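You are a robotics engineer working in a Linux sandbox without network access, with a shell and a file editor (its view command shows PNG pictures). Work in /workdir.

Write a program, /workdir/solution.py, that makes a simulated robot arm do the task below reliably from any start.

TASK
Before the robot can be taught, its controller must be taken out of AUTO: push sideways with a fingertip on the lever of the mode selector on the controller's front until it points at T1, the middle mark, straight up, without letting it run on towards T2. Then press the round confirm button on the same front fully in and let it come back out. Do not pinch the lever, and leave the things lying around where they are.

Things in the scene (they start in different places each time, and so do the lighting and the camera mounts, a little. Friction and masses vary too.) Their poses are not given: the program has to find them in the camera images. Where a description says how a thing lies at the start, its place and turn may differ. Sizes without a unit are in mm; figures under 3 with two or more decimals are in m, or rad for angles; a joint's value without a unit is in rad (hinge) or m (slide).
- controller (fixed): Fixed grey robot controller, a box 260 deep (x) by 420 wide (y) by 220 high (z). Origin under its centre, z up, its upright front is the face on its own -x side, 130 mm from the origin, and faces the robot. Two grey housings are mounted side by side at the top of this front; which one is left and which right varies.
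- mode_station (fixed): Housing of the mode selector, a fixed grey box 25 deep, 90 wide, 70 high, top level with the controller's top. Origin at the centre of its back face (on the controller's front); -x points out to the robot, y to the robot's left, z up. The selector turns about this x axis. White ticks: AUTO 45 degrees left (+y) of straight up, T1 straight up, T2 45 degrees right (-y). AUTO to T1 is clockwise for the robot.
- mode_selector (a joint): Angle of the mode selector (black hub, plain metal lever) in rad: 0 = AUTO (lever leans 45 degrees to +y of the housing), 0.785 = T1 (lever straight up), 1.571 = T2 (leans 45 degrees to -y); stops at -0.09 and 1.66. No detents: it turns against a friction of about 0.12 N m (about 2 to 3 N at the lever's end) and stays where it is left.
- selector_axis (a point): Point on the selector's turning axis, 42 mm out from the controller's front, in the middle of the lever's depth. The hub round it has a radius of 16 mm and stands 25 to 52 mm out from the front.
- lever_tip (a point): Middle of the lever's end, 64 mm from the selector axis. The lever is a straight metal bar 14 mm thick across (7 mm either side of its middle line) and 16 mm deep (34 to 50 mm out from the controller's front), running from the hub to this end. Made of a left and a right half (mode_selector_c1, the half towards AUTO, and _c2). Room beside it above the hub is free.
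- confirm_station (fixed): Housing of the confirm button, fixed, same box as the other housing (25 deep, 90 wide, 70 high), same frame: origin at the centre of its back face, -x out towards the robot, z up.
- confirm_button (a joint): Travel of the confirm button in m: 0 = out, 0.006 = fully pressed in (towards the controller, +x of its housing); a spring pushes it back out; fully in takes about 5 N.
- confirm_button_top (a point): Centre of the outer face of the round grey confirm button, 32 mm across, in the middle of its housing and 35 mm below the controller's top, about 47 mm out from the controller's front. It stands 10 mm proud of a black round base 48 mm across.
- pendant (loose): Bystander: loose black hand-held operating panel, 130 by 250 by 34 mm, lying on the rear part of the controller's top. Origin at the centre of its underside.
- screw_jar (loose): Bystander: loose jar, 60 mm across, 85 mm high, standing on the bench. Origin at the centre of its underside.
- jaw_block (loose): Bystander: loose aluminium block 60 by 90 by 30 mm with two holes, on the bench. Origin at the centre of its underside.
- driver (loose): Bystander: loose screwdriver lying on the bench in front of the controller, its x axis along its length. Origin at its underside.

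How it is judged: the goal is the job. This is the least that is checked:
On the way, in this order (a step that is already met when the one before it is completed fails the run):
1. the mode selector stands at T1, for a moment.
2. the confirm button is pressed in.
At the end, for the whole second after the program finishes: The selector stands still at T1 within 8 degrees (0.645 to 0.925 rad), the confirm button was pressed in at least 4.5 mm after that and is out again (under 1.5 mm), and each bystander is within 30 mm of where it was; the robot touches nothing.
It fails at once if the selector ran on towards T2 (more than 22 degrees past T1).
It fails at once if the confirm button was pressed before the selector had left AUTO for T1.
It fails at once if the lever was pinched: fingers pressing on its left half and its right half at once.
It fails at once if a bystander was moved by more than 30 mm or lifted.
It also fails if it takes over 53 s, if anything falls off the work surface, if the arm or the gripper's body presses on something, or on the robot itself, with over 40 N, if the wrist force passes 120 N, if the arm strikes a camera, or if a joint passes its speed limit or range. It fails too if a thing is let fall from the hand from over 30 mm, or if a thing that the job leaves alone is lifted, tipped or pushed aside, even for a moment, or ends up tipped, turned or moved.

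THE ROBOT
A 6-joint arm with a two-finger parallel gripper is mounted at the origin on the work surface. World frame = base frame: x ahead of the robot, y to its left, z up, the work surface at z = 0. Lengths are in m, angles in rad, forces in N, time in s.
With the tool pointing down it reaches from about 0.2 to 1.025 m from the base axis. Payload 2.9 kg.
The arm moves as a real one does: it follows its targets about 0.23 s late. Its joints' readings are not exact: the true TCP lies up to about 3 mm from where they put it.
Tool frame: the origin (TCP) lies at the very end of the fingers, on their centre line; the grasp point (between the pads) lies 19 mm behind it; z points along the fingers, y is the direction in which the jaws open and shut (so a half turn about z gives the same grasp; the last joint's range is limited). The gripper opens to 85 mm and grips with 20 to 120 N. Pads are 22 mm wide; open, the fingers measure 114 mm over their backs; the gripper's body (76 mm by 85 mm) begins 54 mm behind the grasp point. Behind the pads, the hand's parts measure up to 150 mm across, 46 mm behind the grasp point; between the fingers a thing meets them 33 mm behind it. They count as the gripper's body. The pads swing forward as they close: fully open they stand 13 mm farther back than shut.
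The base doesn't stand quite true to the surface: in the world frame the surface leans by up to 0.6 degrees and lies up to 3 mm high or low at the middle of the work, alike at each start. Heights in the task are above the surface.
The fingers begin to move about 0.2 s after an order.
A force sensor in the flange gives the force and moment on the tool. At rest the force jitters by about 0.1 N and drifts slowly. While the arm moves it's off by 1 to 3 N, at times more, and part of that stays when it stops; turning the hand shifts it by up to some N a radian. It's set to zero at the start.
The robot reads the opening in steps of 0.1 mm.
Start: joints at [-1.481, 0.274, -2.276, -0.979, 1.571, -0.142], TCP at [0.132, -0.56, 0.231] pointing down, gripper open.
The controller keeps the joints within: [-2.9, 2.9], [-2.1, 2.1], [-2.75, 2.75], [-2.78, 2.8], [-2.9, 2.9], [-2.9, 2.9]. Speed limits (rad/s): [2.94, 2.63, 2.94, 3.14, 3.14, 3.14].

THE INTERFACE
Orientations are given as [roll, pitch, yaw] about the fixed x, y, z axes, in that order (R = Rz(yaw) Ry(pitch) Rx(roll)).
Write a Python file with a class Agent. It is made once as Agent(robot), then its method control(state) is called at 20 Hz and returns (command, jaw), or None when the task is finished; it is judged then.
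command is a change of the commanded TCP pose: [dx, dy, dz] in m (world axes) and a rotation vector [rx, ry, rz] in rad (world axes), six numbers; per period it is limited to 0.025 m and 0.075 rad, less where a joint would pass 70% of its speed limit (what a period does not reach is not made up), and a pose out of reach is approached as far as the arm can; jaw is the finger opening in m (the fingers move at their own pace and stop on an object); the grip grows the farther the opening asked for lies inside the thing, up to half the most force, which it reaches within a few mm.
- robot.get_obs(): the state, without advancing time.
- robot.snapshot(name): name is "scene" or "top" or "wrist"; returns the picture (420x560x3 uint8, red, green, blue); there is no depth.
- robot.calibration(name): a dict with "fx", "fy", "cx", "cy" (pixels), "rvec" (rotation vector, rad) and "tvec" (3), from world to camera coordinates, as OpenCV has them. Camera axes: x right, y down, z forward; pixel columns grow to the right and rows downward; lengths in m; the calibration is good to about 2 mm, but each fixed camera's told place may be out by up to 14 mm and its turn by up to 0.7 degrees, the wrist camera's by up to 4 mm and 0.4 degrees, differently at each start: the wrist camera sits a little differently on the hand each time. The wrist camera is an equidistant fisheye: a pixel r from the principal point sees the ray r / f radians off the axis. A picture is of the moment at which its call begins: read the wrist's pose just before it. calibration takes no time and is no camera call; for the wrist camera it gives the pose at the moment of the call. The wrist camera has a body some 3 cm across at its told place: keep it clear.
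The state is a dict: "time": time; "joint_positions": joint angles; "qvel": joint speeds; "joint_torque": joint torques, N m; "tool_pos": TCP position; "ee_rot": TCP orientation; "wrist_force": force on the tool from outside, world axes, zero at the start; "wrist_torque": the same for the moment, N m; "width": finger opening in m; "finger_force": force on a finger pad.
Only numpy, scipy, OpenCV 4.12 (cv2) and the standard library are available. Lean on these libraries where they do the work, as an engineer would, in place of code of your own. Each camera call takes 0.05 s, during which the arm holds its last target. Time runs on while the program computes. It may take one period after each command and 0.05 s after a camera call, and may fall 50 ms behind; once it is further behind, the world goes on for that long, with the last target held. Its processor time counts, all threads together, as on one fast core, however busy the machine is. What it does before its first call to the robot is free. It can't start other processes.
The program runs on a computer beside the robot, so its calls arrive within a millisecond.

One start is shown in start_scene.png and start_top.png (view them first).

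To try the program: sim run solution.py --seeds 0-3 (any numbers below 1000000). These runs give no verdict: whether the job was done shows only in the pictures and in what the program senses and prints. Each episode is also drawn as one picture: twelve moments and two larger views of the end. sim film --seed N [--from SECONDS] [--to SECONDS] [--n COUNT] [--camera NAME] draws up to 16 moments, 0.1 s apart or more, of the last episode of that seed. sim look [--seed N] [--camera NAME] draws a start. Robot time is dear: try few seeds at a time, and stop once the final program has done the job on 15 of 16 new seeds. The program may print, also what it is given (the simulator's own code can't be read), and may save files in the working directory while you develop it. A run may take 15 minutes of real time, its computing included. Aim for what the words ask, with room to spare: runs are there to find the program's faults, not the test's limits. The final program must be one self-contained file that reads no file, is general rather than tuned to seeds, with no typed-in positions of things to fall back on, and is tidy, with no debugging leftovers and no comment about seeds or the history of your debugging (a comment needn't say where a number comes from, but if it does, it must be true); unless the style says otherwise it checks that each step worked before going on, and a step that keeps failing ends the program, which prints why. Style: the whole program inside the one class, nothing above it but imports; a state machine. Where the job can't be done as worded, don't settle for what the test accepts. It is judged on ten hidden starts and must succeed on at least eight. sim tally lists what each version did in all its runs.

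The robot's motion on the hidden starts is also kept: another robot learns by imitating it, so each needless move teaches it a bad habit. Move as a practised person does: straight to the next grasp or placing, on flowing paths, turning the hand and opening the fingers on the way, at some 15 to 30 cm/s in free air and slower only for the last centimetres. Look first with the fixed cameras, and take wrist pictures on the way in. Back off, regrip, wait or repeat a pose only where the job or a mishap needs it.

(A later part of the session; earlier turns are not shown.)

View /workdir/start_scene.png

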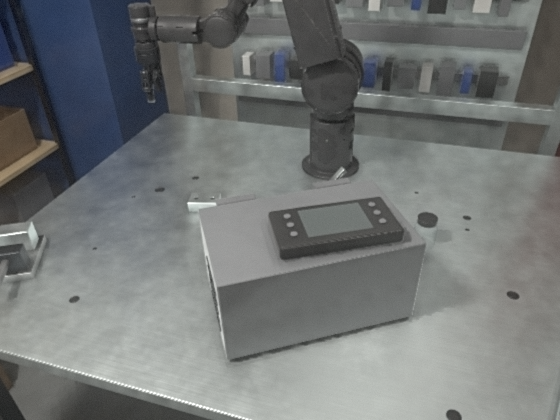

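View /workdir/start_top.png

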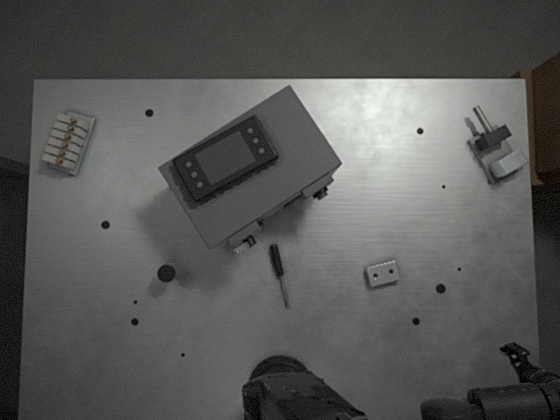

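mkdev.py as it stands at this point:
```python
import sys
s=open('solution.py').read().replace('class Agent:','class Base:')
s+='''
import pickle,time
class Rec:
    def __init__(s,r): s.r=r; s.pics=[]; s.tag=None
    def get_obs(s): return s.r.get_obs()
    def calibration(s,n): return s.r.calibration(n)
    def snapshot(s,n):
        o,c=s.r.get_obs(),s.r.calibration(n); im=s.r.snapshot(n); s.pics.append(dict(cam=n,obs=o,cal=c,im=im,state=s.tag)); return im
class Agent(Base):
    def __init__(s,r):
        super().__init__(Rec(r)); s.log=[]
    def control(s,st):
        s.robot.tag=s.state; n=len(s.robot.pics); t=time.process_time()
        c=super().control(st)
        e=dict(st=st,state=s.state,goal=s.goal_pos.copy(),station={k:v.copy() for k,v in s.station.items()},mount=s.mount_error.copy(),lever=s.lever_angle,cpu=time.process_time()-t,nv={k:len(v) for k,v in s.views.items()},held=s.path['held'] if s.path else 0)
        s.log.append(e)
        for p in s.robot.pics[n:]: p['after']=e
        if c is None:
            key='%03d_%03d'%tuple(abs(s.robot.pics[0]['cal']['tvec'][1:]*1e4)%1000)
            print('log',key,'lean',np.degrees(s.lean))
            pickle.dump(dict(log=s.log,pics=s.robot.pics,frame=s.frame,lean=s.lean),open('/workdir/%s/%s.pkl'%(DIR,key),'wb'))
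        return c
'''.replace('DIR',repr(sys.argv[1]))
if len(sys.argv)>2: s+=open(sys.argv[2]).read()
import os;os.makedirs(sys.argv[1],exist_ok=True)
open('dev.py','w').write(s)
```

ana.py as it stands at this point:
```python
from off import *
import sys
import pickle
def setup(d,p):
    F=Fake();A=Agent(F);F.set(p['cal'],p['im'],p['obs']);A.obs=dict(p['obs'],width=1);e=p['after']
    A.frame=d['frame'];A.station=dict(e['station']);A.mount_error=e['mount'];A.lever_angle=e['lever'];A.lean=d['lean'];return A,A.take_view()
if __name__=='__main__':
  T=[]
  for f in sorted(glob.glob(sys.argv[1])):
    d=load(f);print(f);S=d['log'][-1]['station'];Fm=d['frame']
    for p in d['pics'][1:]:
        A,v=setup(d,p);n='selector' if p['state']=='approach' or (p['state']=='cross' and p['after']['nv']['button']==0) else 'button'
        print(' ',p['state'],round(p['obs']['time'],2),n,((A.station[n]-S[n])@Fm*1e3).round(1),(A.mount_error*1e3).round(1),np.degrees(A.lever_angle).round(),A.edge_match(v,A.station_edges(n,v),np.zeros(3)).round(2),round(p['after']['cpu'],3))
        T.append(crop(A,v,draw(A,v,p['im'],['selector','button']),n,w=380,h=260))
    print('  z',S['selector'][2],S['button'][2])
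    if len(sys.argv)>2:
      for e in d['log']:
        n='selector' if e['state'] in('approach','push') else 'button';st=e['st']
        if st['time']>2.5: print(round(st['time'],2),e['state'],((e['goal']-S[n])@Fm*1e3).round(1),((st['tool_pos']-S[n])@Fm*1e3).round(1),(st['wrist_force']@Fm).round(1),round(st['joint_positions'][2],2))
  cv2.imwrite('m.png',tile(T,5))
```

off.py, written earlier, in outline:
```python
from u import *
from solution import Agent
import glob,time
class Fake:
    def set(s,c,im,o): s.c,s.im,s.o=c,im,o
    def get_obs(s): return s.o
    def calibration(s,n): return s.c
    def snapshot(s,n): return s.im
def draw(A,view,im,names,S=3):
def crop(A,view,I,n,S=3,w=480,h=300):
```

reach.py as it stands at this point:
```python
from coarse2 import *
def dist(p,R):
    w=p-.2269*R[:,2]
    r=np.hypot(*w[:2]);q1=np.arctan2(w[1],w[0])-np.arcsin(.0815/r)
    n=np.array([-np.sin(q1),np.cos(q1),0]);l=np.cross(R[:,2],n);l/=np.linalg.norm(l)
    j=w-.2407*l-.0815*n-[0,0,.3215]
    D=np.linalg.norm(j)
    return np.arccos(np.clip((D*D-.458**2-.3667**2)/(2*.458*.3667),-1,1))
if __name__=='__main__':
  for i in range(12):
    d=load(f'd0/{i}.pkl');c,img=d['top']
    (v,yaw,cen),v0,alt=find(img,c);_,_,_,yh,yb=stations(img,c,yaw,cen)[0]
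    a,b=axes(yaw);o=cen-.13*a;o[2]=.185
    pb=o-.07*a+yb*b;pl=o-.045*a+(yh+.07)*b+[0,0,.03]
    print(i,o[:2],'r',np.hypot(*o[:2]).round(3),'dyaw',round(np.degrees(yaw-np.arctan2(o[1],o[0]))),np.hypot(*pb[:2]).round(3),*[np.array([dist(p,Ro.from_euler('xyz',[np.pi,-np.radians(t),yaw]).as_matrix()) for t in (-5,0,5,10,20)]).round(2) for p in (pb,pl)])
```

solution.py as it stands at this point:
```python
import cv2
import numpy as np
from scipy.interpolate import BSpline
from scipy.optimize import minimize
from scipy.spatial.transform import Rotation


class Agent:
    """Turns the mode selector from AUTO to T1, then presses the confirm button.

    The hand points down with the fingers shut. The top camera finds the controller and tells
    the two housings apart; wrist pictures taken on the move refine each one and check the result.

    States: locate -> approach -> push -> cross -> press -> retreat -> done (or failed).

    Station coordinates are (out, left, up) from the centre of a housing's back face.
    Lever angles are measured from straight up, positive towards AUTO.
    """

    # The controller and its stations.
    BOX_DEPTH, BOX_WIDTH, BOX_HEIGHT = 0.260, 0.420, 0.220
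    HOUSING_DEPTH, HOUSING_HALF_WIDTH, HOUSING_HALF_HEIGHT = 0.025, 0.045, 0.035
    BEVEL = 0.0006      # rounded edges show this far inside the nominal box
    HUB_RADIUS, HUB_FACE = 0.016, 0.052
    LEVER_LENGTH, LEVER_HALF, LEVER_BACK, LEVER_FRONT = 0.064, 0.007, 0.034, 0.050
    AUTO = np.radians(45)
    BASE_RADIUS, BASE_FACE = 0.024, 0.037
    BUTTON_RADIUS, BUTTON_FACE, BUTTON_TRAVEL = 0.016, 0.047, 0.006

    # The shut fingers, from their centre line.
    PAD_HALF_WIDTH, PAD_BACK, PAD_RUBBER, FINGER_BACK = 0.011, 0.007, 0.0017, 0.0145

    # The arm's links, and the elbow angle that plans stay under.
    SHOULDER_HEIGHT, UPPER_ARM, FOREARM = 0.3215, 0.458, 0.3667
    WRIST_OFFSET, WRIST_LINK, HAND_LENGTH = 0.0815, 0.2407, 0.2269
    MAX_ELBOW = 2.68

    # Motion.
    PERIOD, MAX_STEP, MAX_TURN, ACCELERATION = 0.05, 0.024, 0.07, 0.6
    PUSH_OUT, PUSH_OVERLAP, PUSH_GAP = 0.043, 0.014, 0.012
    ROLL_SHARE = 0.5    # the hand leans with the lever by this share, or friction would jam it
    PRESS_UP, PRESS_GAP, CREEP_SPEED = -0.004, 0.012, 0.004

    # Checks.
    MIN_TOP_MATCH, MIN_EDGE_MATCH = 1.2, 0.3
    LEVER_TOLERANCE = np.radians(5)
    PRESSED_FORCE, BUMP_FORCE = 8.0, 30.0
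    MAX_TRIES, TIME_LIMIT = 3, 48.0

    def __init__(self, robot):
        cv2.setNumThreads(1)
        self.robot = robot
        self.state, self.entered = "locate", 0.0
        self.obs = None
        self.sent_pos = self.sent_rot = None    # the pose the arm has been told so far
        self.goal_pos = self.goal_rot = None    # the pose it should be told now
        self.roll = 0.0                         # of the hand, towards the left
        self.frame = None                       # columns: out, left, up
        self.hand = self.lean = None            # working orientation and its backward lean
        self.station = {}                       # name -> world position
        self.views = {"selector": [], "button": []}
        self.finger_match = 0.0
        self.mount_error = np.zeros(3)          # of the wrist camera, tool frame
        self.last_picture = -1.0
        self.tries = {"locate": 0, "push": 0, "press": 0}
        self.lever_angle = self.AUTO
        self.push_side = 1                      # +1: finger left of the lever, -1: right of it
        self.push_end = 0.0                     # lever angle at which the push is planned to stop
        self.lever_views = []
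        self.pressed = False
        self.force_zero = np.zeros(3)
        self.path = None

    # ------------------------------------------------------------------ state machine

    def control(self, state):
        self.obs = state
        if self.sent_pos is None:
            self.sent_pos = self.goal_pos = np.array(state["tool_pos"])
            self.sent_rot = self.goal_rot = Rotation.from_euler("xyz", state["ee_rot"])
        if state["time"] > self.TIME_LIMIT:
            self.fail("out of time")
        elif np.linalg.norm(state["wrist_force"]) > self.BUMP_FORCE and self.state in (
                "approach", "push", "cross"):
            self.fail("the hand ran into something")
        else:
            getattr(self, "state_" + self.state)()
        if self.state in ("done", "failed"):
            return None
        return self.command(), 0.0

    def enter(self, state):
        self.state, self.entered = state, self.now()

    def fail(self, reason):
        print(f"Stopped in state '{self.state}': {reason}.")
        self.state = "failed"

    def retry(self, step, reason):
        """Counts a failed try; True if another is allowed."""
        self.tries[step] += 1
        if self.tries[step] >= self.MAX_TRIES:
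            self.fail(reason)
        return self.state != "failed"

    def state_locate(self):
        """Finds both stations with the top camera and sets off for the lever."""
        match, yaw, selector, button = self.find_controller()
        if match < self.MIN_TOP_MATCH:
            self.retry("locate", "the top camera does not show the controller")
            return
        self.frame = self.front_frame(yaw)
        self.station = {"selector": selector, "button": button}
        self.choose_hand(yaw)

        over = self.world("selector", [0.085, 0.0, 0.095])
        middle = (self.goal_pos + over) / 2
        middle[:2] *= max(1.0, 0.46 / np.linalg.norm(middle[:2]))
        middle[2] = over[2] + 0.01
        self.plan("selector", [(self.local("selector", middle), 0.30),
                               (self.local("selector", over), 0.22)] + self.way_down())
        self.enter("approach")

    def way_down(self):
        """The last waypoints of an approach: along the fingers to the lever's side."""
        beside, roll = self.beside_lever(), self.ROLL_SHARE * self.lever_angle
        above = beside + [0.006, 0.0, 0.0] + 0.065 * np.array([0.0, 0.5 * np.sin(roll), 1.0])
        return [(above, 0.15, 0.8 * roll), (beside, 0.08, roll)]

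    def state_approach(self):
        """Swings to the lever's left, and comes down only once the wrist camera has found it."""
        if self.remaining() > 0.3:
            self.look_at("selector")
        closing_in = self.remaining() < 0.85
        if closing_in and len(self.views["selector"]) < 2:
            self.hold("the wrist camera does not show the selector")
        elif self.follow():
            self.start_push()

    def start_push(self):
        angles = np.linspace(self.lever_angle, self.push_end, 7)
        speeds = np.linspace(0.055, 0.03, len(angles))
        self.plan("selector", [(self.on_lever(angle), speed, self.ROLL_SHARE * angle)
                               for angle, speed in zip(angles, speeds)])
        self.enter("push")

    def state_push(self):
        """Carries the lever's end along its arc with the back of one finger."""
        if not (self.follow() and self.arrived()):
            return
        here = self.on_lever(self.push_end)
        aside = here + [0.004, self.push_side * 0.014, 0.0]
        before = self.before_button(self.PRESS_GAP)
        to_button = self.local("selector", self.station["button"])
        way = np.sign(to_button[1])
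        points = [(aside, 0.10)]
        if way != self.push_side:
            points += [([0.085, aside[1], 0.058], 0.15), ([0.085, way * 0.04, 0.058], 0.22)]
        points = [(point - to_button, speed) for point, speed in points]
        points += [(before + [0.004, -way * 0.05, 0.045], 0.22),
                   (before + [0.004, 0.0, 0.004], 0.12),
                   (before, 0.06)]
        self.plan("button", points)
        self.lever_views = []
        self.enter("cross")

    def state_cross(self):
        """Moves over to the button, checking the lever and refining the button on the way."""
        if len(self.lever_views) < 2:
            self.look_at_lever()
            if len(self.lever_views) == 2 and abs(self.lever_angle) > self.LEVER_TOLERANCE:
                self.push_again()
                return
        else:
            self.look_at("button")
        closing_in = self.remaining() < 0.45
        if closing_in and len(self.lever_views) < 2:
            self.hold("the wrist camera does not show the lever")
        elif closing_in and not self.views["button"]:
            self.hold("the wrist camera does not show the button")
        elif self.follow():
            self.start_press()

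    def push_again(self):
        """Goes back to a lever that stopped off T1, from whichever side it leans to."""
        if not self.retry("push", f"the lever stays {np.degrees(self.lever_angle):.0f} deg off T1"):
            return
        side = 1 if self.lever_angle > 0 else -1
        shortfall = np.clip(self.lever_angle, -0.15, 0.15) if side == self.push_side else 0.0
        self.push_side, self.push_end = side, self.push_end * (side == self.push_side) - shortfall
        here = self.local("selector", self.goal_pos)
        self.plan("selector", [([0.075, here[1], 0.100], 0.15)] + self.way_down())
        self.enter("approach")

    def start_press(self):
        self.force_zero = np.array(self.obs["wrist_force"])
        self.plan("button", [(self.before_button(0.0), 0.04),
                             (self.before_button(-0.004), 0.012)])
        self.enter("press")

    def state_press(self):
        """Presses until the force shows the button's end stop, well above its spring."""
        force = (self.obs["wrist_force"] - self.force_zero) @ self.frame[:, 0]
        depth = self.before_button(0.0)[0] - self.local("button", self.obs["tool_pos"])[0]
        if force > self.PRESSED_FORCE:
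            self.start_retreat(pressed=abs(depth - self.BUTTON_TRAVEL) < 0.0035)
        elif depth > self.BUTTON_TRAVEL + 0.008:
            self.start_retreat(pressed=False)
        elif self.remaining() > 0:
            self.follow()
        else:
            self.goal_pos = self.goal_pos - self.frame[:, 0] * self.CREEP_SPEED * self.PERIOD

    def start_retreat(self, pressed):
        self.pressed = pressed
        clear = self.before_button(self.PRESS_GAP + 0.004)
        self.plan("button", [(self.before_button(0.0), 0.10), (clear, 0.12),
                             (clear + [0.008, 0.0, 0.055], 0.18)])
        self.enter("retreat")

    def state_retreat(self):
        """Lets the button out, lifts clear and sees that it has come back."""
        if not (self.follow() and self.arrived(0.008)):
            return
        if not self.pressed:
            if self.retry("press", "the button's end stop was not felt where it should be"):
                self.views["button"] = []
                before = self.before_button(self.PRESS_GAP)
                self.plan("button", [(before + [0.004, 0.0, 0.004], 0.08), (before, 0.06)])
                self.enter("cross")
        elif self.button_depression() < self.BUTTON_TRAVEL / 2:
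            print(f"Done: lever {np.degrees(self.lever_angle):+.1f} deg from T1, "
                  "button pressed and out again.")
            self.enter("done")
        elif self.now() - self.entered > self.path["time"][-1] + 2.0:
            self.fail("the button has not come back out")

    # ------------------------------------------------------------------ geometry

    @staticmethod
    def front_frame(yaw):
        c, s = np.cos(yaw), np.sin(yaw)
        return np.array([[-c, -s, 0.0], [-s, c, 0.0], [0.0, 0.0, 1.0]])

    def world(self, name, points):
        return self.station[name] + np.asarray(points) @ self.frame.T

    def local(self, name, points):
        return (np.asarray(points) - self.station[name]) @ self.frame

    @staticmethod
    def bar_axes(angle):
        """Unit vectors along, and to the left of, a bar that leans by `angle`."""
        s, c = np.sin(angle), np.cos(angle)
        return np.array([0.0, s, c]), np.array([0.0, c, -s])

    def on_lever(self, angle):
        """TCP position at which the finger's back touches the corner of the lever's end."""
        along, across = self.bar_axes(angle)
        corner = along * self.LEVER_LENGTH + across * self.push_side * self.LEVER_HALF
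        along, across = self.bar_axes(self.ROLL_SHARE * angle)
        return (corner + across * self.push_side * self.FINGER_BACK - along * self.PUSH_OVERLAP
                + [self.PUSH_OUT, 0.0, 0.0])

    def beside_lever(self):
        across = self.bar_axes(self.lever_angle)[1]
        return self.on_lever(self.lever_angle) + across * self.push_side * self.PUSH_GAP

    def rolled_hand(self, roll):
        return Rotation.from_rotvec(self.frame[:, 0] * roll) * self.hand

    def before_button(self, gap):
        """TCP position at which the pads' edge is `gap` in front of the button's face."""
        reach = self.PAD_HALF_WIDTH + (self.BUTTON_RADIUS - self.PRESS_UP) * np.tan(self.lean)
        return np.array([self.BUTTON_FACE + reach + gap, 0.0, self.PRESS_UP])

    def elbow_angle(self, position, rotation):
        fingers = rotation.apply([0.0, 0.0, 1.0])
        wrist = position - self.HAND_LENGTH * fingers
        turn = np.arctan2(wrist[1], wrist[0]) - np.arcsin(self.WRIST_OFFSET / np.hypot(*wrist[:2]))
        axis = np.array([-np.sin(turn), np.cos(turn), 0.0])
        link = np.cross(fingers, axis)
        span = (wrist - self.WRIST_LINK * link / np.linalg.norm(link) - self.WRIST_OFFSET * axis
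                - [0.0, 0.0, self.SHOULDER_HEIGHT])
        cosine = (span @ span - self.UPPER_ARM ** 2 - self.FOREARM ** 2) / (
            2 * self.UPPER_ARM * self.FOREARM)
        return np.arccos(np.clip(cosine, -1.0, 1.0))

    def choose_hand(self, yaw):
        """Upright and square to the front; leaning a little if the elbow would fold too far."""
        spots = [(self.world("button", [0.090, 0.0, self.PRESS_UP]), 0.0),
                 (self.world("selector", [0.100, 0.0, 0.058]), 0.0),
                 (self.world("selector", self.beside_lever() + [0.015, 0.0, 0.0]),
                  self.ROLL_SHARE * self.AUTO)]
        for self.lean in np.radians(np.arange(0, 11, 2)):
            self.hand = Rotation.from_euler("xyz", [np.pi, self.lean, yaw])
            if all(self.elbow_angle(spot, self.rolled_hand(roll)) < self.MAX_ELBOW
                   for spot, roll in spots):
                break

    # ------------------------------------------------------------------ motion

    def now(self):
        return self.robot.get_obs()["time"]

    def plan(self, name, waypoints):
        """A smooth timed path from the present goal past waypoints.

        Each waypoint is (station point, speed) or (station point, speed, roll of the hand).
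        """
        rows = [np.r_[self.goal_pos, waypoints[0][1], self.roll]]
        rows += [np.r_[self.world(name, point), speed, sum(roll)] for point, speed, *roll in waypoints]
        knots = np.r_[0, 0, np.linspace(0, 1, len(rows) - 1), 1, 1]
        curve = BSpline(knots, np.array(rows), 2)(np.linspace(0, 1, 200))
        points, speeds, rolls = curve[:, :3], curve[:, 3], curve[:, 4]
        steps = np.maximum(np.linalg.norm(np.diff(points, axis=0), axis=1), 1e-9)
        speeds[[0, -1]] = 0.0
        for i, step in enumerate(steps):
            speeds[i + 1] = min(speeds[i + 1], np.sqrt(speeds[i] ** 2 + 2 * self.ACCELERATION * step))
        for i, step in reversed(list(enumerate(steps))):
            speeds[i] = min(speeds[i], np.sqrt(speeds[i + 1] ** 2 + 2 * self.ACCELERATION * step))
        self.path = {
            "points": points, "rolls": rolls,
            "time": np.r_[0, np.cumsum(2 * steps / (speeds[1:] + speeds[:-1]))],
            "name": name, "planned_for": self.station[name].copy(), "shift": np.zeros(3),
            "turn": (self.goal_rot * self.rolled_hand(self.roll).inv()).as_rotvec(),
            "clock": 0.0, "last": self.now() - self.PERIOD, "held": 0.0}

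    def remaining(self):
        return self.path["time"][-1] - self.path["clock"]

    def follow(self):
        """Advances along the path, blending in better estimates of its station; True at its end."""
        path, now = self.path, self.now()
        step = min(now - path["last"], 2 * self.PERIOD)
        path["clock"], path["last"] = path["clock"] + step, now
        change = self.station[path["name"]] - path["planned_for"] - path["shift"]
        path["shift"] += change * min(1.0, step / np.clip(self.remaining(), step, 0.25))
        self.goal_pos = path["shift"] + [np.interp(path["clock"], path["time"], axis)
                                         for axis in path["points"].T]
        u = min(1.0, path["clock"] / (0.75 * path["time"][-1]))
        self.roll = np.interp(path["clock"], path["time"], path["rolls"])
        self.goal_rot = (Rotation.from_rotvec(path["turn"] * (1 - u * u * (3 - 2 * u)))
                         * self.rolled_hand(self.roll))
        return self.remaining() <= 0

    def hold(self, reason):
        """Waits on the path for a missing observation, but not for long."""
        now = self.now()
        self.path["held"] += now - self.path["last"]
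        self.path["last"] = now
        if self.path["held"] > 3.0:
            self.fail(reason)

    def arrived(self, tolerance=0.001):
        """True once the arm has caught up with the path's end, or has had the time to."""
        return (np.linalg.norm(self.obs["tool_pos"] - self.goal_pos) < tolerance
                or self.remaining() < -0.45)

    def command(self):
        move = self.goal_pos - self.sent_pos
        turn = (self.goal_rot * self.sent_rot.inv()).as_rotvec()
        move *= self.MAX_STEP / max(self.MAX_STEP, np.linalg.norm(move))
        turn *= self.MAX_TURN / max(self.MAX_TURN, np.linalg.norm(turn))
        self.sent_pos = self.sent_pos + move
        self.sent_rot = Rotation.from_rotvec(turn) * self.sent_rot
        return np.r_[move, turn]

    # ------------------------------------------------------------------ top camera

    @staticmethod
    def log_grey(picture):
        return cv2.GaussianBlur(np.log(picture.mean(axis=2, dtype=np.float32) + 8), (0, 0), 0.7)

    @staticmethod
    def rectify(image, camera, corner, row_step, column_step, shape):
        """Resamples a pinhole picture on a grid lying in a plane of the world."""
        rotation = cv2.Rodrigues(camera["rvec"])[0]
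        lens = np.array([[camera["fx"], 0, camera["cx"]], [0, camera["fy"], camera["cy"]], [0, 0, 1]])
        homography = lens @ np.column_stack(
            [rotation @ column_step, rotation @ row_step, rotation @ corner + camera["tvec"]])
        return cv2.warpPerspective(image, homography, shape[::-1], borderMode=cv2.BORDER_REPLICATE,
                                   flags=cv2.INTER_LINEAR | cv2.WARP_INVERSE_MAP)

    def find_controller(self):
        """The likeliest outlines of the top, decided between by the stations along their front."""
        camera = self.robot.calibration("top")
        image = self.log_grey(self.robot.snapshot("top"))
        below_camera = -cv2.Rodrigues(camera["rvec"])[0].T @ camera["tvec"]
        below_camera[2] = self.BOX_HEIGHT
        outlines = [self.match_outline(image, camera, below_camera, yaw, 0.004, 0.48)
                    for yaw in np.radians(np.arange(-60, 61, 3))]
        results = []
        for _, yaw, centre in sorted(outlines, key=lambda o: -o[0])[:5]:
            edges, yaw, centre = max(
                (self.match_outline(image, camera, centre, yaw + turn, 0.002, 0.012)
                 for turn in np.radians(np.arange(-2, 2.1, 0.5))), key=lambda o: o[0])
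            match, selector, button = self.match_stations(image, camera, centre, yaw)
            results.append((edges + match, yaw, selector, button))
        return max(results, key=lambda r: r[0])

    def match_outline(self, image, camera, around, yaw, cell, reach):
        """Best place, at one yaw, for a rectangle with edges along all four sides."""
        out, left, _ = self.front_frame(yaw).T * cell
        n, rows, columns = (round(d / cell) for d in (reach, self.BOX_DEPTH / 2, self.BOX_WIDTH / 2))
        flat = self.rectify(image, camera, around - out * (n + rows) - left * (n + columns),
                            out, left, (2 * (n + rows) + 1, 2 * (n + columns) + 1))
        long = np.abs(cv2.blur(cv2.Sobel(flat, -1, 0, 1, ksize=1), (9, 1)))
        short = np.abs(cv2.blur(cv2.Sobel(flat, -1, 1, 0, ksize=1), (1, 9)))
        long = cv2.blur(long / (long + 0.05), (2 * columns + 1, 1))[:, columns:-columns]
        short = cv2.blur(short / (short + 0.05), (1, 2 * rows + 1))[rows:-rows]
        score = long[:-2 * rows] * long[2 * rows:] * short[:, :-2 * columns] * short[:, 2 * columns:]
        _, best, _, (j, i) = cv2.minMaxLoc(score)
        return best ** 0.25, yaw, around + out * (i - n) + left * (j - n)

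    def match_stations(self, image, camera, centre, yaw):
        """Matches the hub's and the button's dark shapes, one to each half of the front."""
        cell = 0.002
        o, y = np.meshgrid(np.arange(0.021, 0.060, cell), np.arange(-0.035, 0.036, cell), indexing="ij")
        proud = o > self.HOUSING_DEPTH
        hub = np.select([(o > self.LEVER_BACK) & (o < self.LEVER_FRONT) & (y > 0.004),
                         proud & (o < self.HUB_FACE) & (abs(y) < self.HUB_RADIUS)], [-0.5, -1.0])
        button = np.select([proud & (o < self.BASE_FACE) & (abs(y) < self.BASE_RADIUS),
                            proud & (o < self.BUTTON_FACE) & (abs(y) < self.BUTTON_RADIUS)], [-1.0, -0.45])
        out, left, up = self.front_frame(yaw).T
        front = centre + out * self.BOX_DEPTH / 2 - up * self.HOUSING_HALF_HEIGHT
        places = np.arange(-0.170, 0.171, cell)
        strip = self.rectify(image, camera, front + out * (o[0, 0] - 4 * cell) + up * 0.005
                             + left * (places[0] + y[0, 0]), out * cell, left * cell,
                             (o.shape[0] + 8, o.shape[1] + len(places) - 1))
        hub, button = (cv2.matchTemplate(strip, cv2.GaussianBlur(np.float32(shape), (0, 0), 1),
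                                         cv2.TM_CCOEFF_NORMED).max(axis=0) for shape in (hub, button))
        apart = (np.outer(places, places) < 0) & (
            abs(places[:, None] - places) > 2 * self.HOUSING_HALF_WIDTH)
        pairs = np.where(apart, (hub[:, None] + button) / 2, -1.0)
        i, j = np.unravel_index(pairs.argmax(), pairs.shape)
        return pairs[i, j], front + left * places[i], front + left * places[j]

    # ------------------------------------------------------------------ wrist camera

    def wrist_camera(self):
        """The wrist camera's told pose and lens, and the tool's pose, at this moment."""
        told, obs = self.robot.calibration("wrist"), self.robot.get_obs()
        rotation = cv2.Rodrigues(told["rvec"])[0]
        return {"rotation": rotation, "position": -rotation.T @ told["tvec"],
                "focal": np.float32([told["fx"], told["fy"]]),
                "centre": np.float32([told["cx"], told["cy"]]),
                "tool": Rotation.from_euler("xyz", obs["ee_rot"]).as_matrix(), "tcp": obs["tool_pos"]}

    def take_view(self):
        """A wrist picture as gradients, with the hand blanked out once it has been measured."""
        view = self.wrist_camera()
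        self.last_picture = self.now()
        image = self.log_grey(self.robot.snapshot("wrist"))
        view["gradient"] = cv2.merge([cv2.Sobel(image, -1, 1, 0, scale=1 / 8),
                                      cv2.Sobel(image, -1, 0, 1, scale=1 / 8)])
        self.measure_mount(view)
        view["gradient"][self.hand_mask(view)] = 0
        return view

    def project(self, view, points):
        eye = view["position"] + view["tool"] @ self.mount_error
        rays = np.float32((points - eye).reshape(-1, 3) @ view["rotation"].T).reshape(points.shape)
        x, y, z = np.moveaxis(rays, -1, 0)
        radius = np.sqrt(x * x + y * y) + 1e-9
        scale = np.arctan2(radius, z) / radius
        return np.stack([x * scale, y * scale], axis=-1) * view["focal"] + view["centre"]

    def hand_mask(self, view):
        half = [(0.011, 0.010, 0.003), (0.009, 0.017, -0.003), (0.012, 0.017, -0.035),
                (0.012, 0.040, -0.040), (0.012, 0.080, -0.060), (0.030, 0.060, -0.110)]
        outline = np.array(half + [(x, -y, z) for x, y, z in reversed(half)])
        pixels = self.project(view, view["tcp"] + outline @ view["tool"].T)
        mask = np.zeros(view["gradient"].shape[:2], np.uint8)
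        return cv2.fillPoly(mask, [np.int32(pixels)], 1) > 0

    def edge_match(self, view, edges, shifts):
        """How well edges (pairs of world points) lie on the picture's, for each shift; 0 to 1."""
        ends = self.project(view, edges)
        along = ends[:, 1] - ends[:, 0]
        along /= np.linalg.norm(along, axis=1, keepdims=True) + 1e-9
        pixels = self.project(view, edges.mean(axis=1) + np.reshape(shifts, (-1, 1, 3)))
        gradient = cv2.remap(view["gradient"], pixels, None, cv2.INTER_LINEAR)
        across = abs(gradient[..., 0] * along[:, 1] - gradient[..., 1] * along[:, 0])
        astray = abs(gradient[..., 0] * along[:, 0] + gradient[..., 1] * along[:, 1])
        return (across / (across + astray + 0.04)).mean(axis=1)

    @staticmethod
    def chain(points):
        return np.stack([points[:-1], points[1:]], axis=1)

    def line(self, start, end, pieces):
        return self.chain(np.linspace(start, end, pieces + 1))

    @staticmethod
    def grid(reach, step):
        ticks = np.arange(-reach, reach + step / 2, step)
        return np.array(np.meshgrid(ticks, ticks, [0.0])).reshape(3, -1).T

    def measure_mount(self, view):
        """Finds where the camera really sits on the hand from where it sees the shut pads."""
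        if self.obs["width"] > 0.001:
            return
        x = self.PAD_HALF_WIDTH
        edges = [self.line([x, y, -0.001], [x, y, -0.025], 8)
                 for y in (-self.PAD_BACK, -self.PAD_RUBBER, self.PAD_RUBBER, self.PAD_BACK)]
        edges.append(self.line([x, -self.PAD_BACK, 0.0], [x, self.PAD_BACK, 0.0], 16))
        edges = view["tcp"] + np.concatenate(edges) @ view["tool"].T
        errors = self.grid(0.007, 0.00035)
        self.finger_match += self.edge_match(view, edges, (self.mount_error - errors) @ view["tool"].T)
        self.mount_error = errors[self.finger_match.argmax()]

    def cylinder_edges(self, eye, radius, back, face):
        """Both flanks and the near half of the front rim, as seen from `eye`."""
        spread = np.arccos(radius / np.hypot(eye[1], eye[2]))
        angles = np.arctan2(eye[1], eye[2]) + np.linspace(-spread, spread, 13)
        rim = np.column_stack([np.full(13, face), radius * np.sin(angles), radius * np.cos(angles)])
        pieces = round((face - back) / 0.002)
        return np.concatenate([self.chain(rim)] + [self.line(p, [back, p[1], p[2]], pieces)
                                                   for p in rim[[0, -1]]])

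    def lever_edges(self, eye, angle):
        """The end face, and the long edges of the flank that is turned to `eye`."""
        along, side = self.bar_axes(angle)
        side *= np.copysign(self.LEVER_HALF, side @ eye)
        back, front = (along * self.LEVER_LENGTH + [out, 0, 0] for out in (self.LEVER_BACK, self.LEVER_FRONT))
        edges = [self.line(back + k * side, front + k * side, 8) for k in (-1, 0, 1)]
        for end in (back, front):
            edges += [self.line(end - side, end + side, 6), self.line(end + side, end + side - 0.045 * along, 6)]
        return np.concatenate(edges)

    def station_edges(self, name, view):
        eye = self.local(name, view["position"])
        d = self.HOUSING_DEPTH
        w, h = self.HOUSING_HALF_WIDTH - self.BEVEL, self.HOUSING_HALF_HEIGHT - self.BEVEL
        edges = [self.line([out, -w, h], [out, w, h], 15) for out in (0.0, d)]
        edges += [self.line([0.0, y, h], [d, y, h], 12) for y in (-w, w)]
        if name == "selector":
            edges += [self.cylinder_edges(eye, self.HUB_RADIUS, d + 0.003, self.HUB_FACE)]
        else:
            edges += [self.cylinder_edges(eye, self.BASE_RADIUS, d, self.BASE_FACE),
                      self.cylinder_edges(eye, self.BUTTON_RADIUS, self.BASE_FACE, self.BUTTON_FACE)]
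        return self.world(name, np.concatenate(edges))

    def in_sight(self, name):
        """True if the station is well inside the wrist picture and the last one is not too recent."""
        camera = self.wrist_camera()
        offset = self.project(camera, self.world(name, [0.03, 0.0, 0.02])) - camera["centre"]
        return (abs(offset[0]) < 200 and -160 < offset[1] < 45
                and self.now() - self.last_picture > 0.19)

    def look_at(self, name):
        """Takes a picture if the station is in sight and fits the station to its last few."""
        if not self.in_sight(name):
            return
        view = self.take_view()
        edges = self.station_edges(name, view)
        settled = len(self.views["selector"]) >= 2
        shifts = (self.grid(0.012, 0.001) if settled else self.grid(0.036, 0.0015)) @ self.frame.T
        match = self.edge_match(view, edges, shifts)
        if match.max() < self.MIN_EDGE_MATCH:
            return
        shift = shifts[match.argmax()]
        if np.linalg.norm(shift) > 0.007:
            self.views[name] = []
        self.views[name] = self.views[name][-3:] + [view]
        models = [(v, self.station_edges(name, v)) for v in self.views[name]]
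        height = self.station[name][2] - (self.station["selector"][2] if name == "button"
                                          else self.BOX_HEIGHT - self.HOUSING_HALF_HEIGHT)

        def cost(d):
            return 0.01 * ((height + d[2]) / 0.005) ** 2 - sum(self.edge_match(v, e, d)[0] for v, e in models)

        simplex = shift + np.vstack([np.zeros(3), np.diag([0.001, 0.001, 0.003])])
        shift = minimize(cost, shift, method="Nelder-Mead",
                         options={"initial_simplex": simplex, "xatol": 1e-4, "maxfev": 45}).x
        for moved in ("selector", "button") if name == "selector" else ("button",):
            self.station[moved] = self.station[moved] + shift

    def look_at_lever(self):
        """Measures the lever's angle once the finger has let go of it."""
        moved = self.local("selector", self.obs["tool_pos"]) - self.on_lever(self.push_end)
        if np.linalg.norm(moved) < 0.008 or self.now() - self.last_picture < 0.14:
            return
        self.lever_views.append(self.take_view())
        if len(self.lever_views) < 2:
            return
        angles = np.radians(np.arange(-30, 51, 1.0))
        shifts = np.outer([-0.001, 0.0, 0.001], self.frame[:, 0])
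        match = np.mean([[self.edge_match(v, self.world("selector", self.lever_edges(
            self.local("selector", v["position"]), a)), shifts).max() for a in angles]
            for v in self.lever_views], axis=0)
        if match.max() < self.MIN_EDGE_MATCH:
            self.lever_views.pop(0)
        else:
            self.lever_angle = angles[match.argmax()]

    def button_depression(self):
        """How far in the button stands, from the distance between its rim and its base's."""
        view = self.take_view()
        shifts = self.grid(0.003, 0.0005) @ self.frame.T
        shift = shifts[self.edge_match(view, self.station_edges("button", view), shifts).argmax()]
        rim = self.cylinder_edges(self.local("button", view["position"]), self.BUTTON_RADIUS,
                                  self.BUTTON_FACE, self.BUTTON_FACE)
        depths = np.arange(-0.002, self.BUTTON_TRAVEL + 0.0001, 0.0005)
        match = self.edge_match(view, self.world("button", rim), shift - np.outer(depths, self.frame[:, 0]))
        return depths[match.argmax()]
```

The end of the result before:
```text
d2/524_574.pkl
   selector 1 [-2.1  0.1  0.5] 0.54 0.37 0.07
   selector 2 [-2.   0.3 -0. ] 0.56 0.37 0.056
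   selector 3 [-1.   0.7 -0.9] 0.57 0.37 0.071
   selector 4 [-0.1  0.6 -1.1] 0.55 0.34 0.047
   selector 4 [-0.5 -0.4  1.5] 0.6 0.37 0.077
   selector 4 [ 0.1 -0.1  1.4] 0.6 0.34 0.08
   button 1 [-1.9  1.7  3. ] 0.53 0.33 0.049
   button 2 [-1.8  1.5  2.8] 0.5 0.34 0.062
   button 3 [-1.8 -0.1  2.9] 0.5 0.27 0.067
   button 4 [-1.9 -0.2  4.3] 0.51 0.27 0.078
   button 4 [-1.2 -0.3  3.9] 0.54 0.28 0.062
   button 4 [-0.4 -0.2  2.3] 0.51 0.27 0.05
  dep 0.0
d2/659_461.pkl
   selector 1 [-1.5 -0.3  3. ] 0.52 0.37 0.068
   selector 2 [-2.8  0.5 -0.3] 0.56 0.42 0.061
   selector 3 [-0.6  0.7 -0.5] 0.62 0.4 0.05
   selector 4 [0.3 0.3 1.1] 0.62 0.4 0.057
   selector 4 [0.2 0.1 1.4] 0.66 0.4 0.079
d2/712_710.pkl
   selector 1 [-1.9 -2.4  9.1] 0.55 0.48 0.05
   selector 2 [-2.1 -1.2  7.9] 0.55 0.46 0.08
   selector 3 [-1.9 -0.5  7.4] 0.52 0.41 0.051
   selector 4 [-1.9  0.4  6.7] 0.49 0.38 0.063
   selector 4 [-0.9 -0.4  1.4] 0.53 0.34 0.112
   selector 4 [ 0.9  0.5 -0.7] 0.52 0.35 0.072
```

```bash
cd /workdir; sed -i 's/MIN_EDGE_MATCH = 1.2, 0.3/MIN_EDGE_MATCH = 1.2, 0.36/' solution.py; python3 mkdev.py d3; sim run dev.py --seeds 0,2,7,8 2>&1 || sim run dev.py --seeds 0-2
cat > summ.py <<'E'
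from ana import *
T=[]
for f in sorted(glob.glob(sys.argv[1])):
    d=load(f);L=d['log'];S=L[-1]['station'];Fm=d['frame']
    loc=lambda e,n:(e['st']['tool_pos']-S[n])@Fm*1e3
    P=[e for e in L if e['state']=='push'];f0=P[0]['st']['wrist_force']
    pf=max(np.linalg.norm(e['st']['wrist_force']-f0) for e in P)
    B=[e for e in L if e['state'] in('press','retreat')]
    out=f"{f} T={L[-1]['st']['time']:.1f} {L[-1]['state']} lean={np.degrees(d['lean']):.0f} mount={(L[-1]['mount'][:2]*1e3).round(1)} z={S['selector'][2]*1e3:.0f},{S['button'][2]*1e3:.0f} lever={np.degrees(L[-1]['lever']):.0f} pushF={pf:.1f} held={max(e['held'] for e in L):.2f} elbow={min(e['st']['joint_positions'][2] for e in L):.2f} cpu={max(e['cpu'] for e in L[1:]):.2f}"
    if B:
        f0=B[0]['st']['wrist_force'];F=[(e['st']['wrist_force']-f0)@Fm[:,0] for e in B];k=int(np.argmax(F))
        u0=58+20*np.tan(d['lean']);on=[i for i in range(k) if F[i]<1.5][-1]
        out+=f" onset={u0-loc(B[on],'button')[0]:.1f} stop={u0-loc(B[k],'button')[0]:.1f} yz={loc(B[k],'button')[1:].round(1)} F={F[k]:.0f}"
    print(out)
    ps=d['pics'][1:];ap=[p for p in ps if p['state']=='approach'];cr=[p for p in ps if p['state']=='cross']
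    for p,n in [(ap[0],'selector'),(ap[-1],'selector')]+([(cr[1],'lever'),(cr[-1],'button'),(ps[-1],'button')] if cr else [(ap[-1],'selector')]*3):
        A,v=setup(d,p);I=draw(A,v,p['im'],['selector','button'],2)
        if n=='lever':
            n='selector'
            for q in A.project(v,A.world(n,A.lever_edges(A.local(n,v['position']),A.lever_angle)).mean(1)): cv2.circle(I,tuple(int(round(x)) for x in (q+.5)*2-.5),1,(255,255,0),-1)
        c=A.project(v,A.world(n,[.036,0,.035]))*2
        T.append(cv2.getRectSubPix(I,(380,240),(int(c[0])+.5,int(c[1])+.5)))
for i in range(0,len(T),40): cv2.imwrite(f'm{i//40}.png',tile(T[i:i+40],5))
E
python3 summ.py 'd3/*'
```

View /workdir/m0.png

```text
seed 0: ran (9.5 s, 0.05 s of it while the program computed)
  peaks (forces smoothed over 0.04 s; joint_speed as a share of its limit): {'wrist_N': 45.76, 'joint_speed': 0.24}
  printed:
    Done: lever +0.0 deg from T1, button pressed and out again.
    log 659_461 lean 0.0
seed 2: ran (10.16 s, 0.06 s of it while the program computed)
  peaks (forces smoothed over 0.04 s; joint_speed as a share of its limit): {'wrist_N': 25.23, 'joint_speed': 0.21}
  printed:
    Done: lever +1.0 deg from T1, button pressed and out again.
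    log 712_710 lean 0.0
seed 7: ran (9.81 s, 0.06 s of it while the program computed)
  peaks (forces smoothed over 0.04 s; joint_speed as a share of its limit): {'wrist_N': 33.92, 'joint_speed': 0.24}
  printed:
    Done: lever +1.0 deg from T1, button pressed and out again.
    log 589_386 lean 4.0
seed 8: ran (11.1 s)
  peaks (forces smoothed over 0.04 s; joint_speed as a share of its limit): {'wrist_N': 19.42, 'joint_speed': 0.23}
  printed:
    Done: lever +0.0 deg from T1, button pressed and out again.
    log 571_710 lean 0.0
seed 0 drawn, picture: /workdir/pics/film_21_0.png
seed 2 drawn, picture: /workdir/pics/film_21_2.png
seed 7 drawn, picture: /workdir/pics/film_21_7.png
seed 8 drawn, picture: /workdir/pics/film_21_8.png
4 run
d3/571_710.pkl T=9.8 done lean=0 mount=[3.1 1.4] z=181,181 lever=0 pushF=5.2 held=0.00 elbow=-2.57 cpu=0.10 onset=-0.7 stop=4.6 yz=[-0.8 -3.4] F=17
d3/589_386.pkl T=8.5 done lean=4 mount=[2.8 1.4] z=181,180 lever=1 pushF=3.5 held=0.00 elbow=-2.61 cpu=0.09 onset=-3.5 stop=3.3 yz=[-0.5 -3.2] F=28
d3/659_461.pkl T=8.2 done lean=0 mount=[ 4.5 -1.4] z=181,182 lever=0 pushF=6.0 held=0.00 elbow=-2.59 cpu=0.08 onset=-3.2 stop=2.7 yz=[-0.5 -3.2] F=35
d3/712_710.pkl T=8.8 done lean=0 mount=[ 4.2 -1.1] z=180,179 lever=1 pushF=4.6 held=0.00 elbow=-2.51 cpu=0.10 onset=-3.6 stop=3.5 yz=[ 0.7 -3.6] F=21
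```

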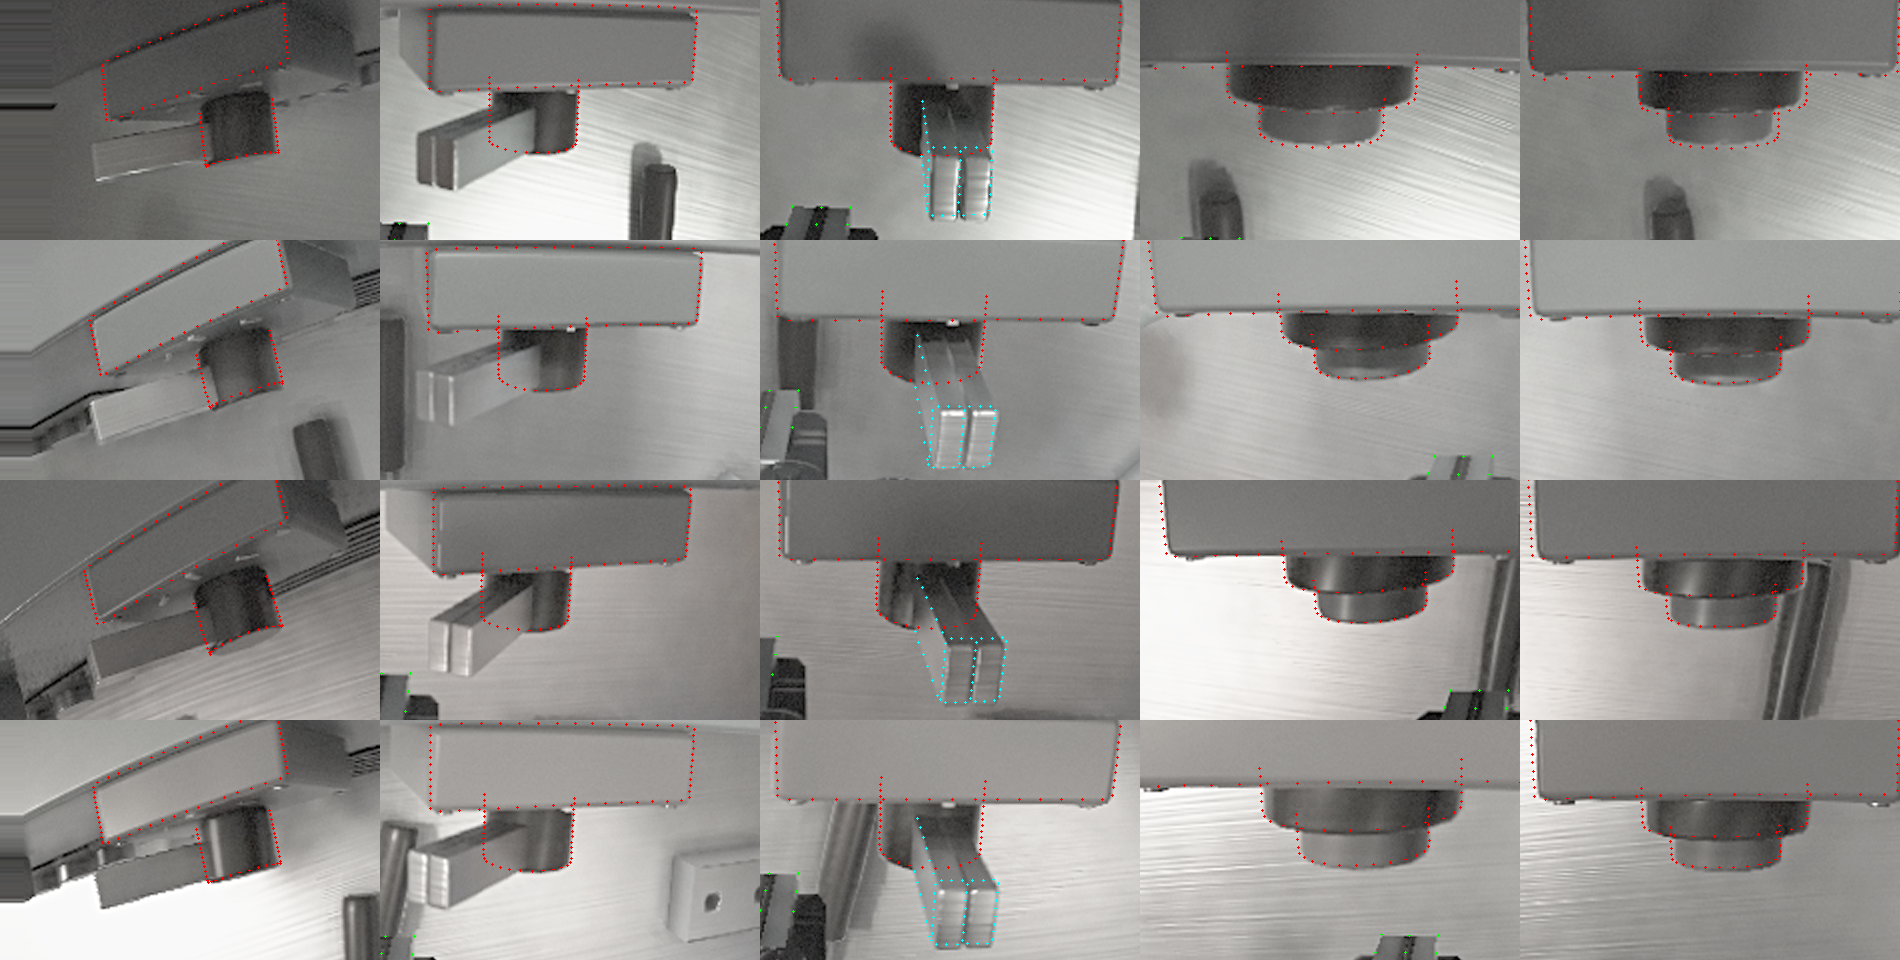

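```bash
cd /workdir; python3 - <<'E'
s=open('solution.py').read()
def R(a,b):
    global s
    assert s.count(a)==1,a
    s=s.replace(a,b)
R('''0.011, 0.007, 0.0017, 0.0145
''','''0.011, 0.007, 0.0017, 0.0145
    PAD_SEEN_EDGE = 0.0086      # where the wrist camera sees the pads' near edge
''')
R('x = self.PAD_HALF_WIDTH\n','x = self.PAD_SEEN_EDGE\n')
R('self.before_button(-0.004), 0.012','self.before_button(-0.0035), 0.012')
R('< 0.0035)','< 0.004)')
R('([0.085, aside[1], 0.058], 0.15), ([0.085, way * 0.04, 0.058], 0.22)','([0.080, aside[1], 0.058], 0.15), ([0.080, way * 0.04, 0.058], 0.22)')
open('solution.py','w').write(s)
E
mkdir -p looks; for s in $(seq 100 147); do p=$(sim look --seed $s --camera top | awk '{print $2}'); mv $p looks/$s.png; done
cat > looks.py <<'E'
from off import *
D=[load(f'd0/{i}.pkl') for i in range(12)];c=dict(D[0]['top'][0])
for k in('rvec','tvec'): c[k]=np.mean([d['top'][0][k] for d in D],0)
T=[]
for f in sorted(glob.glob('looks/*')):
    im=cv2.imread(f)[:,:,::-1];F=Fake();F.set(c,im,D[0]['st']);A=Agent(F);m,yaw,s,b=A.find_controller();A.control(D[0]['st'])
    P=A.path;el=max(A.elbow_angle(P['points'][i],A.rolled_hand(P['rolls'][i])) for i in range(100,200,5))
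    print(f,round(m,2),round(np.degrees(yaw)),np.hypot(*s[:2]).round(2),np.hypot(*b[:2]).round(2),round(np.degrees(A.lean)),round(el,2),P['time'][-1].round(1))
    I=np.clip(im[:,:,::-1]*(130/np.median(im[100:260,150:400])),0,255).astype(np.uint8);I=cv2.resize(I,None,fx=1.5,fy=1.5)
    K=np.array([[c['fx'],0,c['cx']],[0,c['fy'],c['cy']],[0,0,1]])
    for n,col in(('selector',(0,0,255)),('button',(0,255,0))):
        q=cv2.projectPoints(A.world(n,[[.04,0,0]]),c['rvec'],c['tvec'],K,None)[0].ravel()*1.5;cv2.circle(I,(int(q[0]),int(q[1])),20,col,1)
    q=cv2.projectPoints(((s+b)/2)[None],c['rvec'],c['tvec'],K,None)[0].ravel()*1.5
    T.append(cv2.getRectSubPix(I,(300,170),(q[0],q[1])))
cv2.imwrite('m.png',tile(T,6))
E
python3 looks.py
```

View /workdir/m.png

```text
looks/100.png 1.4 6 0.55 0.52 2 2.46 4.5
looks/101.png 1.51 2 0.63 0.61 0 2.36 3.3
looks/102.png 1.36 10 0.56 0.56 0 2.51 3.6
looks/103.png 1.61 4 0.6 0.59 0 2.4 4.2
looks/104.png 1.59 9 0.6 0.62 0 2.4 4.2
looks/105.png 1.68 4 0.53 0.52 2 2.57 3.3
looks/106.png 1.36 -7 0.63 0.62 0 2.33 4.0
looks/107.png 1.41 30 0.63 0.53 0 2.52 3.4
looks/108.png 1.68 12 0.57 0.51 4 2.55 3.2
looks/109.png 1.54 -24 0.62 0.51 2 2.26 4.5
looks/110.png 1.46 -9 0.59 0.56 0 2.39 4.1
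looks/111.png 1.32 -10 0.48 0.5 6 2.52 3.4
looks/112.png 1.68 20 0.55 0.57 0 2.52 4.4
looks/113.png 1.45 -10 0.53 0.51 4 2.57 2.8
looks/114.png 1.5 -4 0.6 0.65 0 2.4 3.6
looks/115.png 1.55 -2 0.52 0.51 4 2.55 3.2
looks/116.png 1.45 -4 0.55 0.57 0 2.5 3.4
looks/117.png 1.6 -16 0.53 0.59 0 2.52 3.5
looks/118.png 1.45 6 0.57 0.59 0 2.46 3.8
looks/119.png 1.43 -2 0.63 0.64 0 2.34 3.9
looks/120.png 1.54 -10 0.51 0.53 0 2.55 3.6
looks/121.png 1.59 0 0.57 0.53 0 2.56 3.0
looks/122.png 1.46 -3 0.58 0.6 0 2.43 3.8
looks/123.png 1.5 -18 0.48 0.54 4 2.54 3.3
looks/124.png 1.6 26 0.5 0.59 0 2.61 4.0
looks/125.png 1.53 -6 0.61 0.6 0 2.4 3.1
looks/126.png 1.59 18 0.55 0.63 0 2.54 3.8
looks/127.png 1.53 16 0.51 0.56 0 2.58 4.0
looks/128.png 1.61 -2 0.54 0.54 0 2.5 4.0
looks/129.png 1.55 4 0.63 0.56 0 2.44 3.0
looks/130.png 1.26 17 0.52 0.61 0 2.6 3.7
Traceback (most recent call last):
  File "/workdir/looks.py", line 7, in <module>
    P=A.path;el=max(A.elbow_angle(P['points'][i],A.rolled_hand(P['rolls'][i])) for i in range(100,200,5))
                ~~~^^^^^^^^^^^^^^^^^^^^^^^^^^^^^^^^^^^^^^^^^^^^^^^^^^^^^^^^^^^^^^^^^^^^^^^^^^^^^^^^^^^^^^
  File "/workdir/looks.py", line 7, in <genexpr>
    P=A.path;el=max(A.elbow_angle(P['points'][i],A.rolled_hand(P['rolls'][i])) for i in range(100,200,5))
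                                  ~^^^^^^^^^^
TypeError: 'NoneType' object is not subscriptable
```

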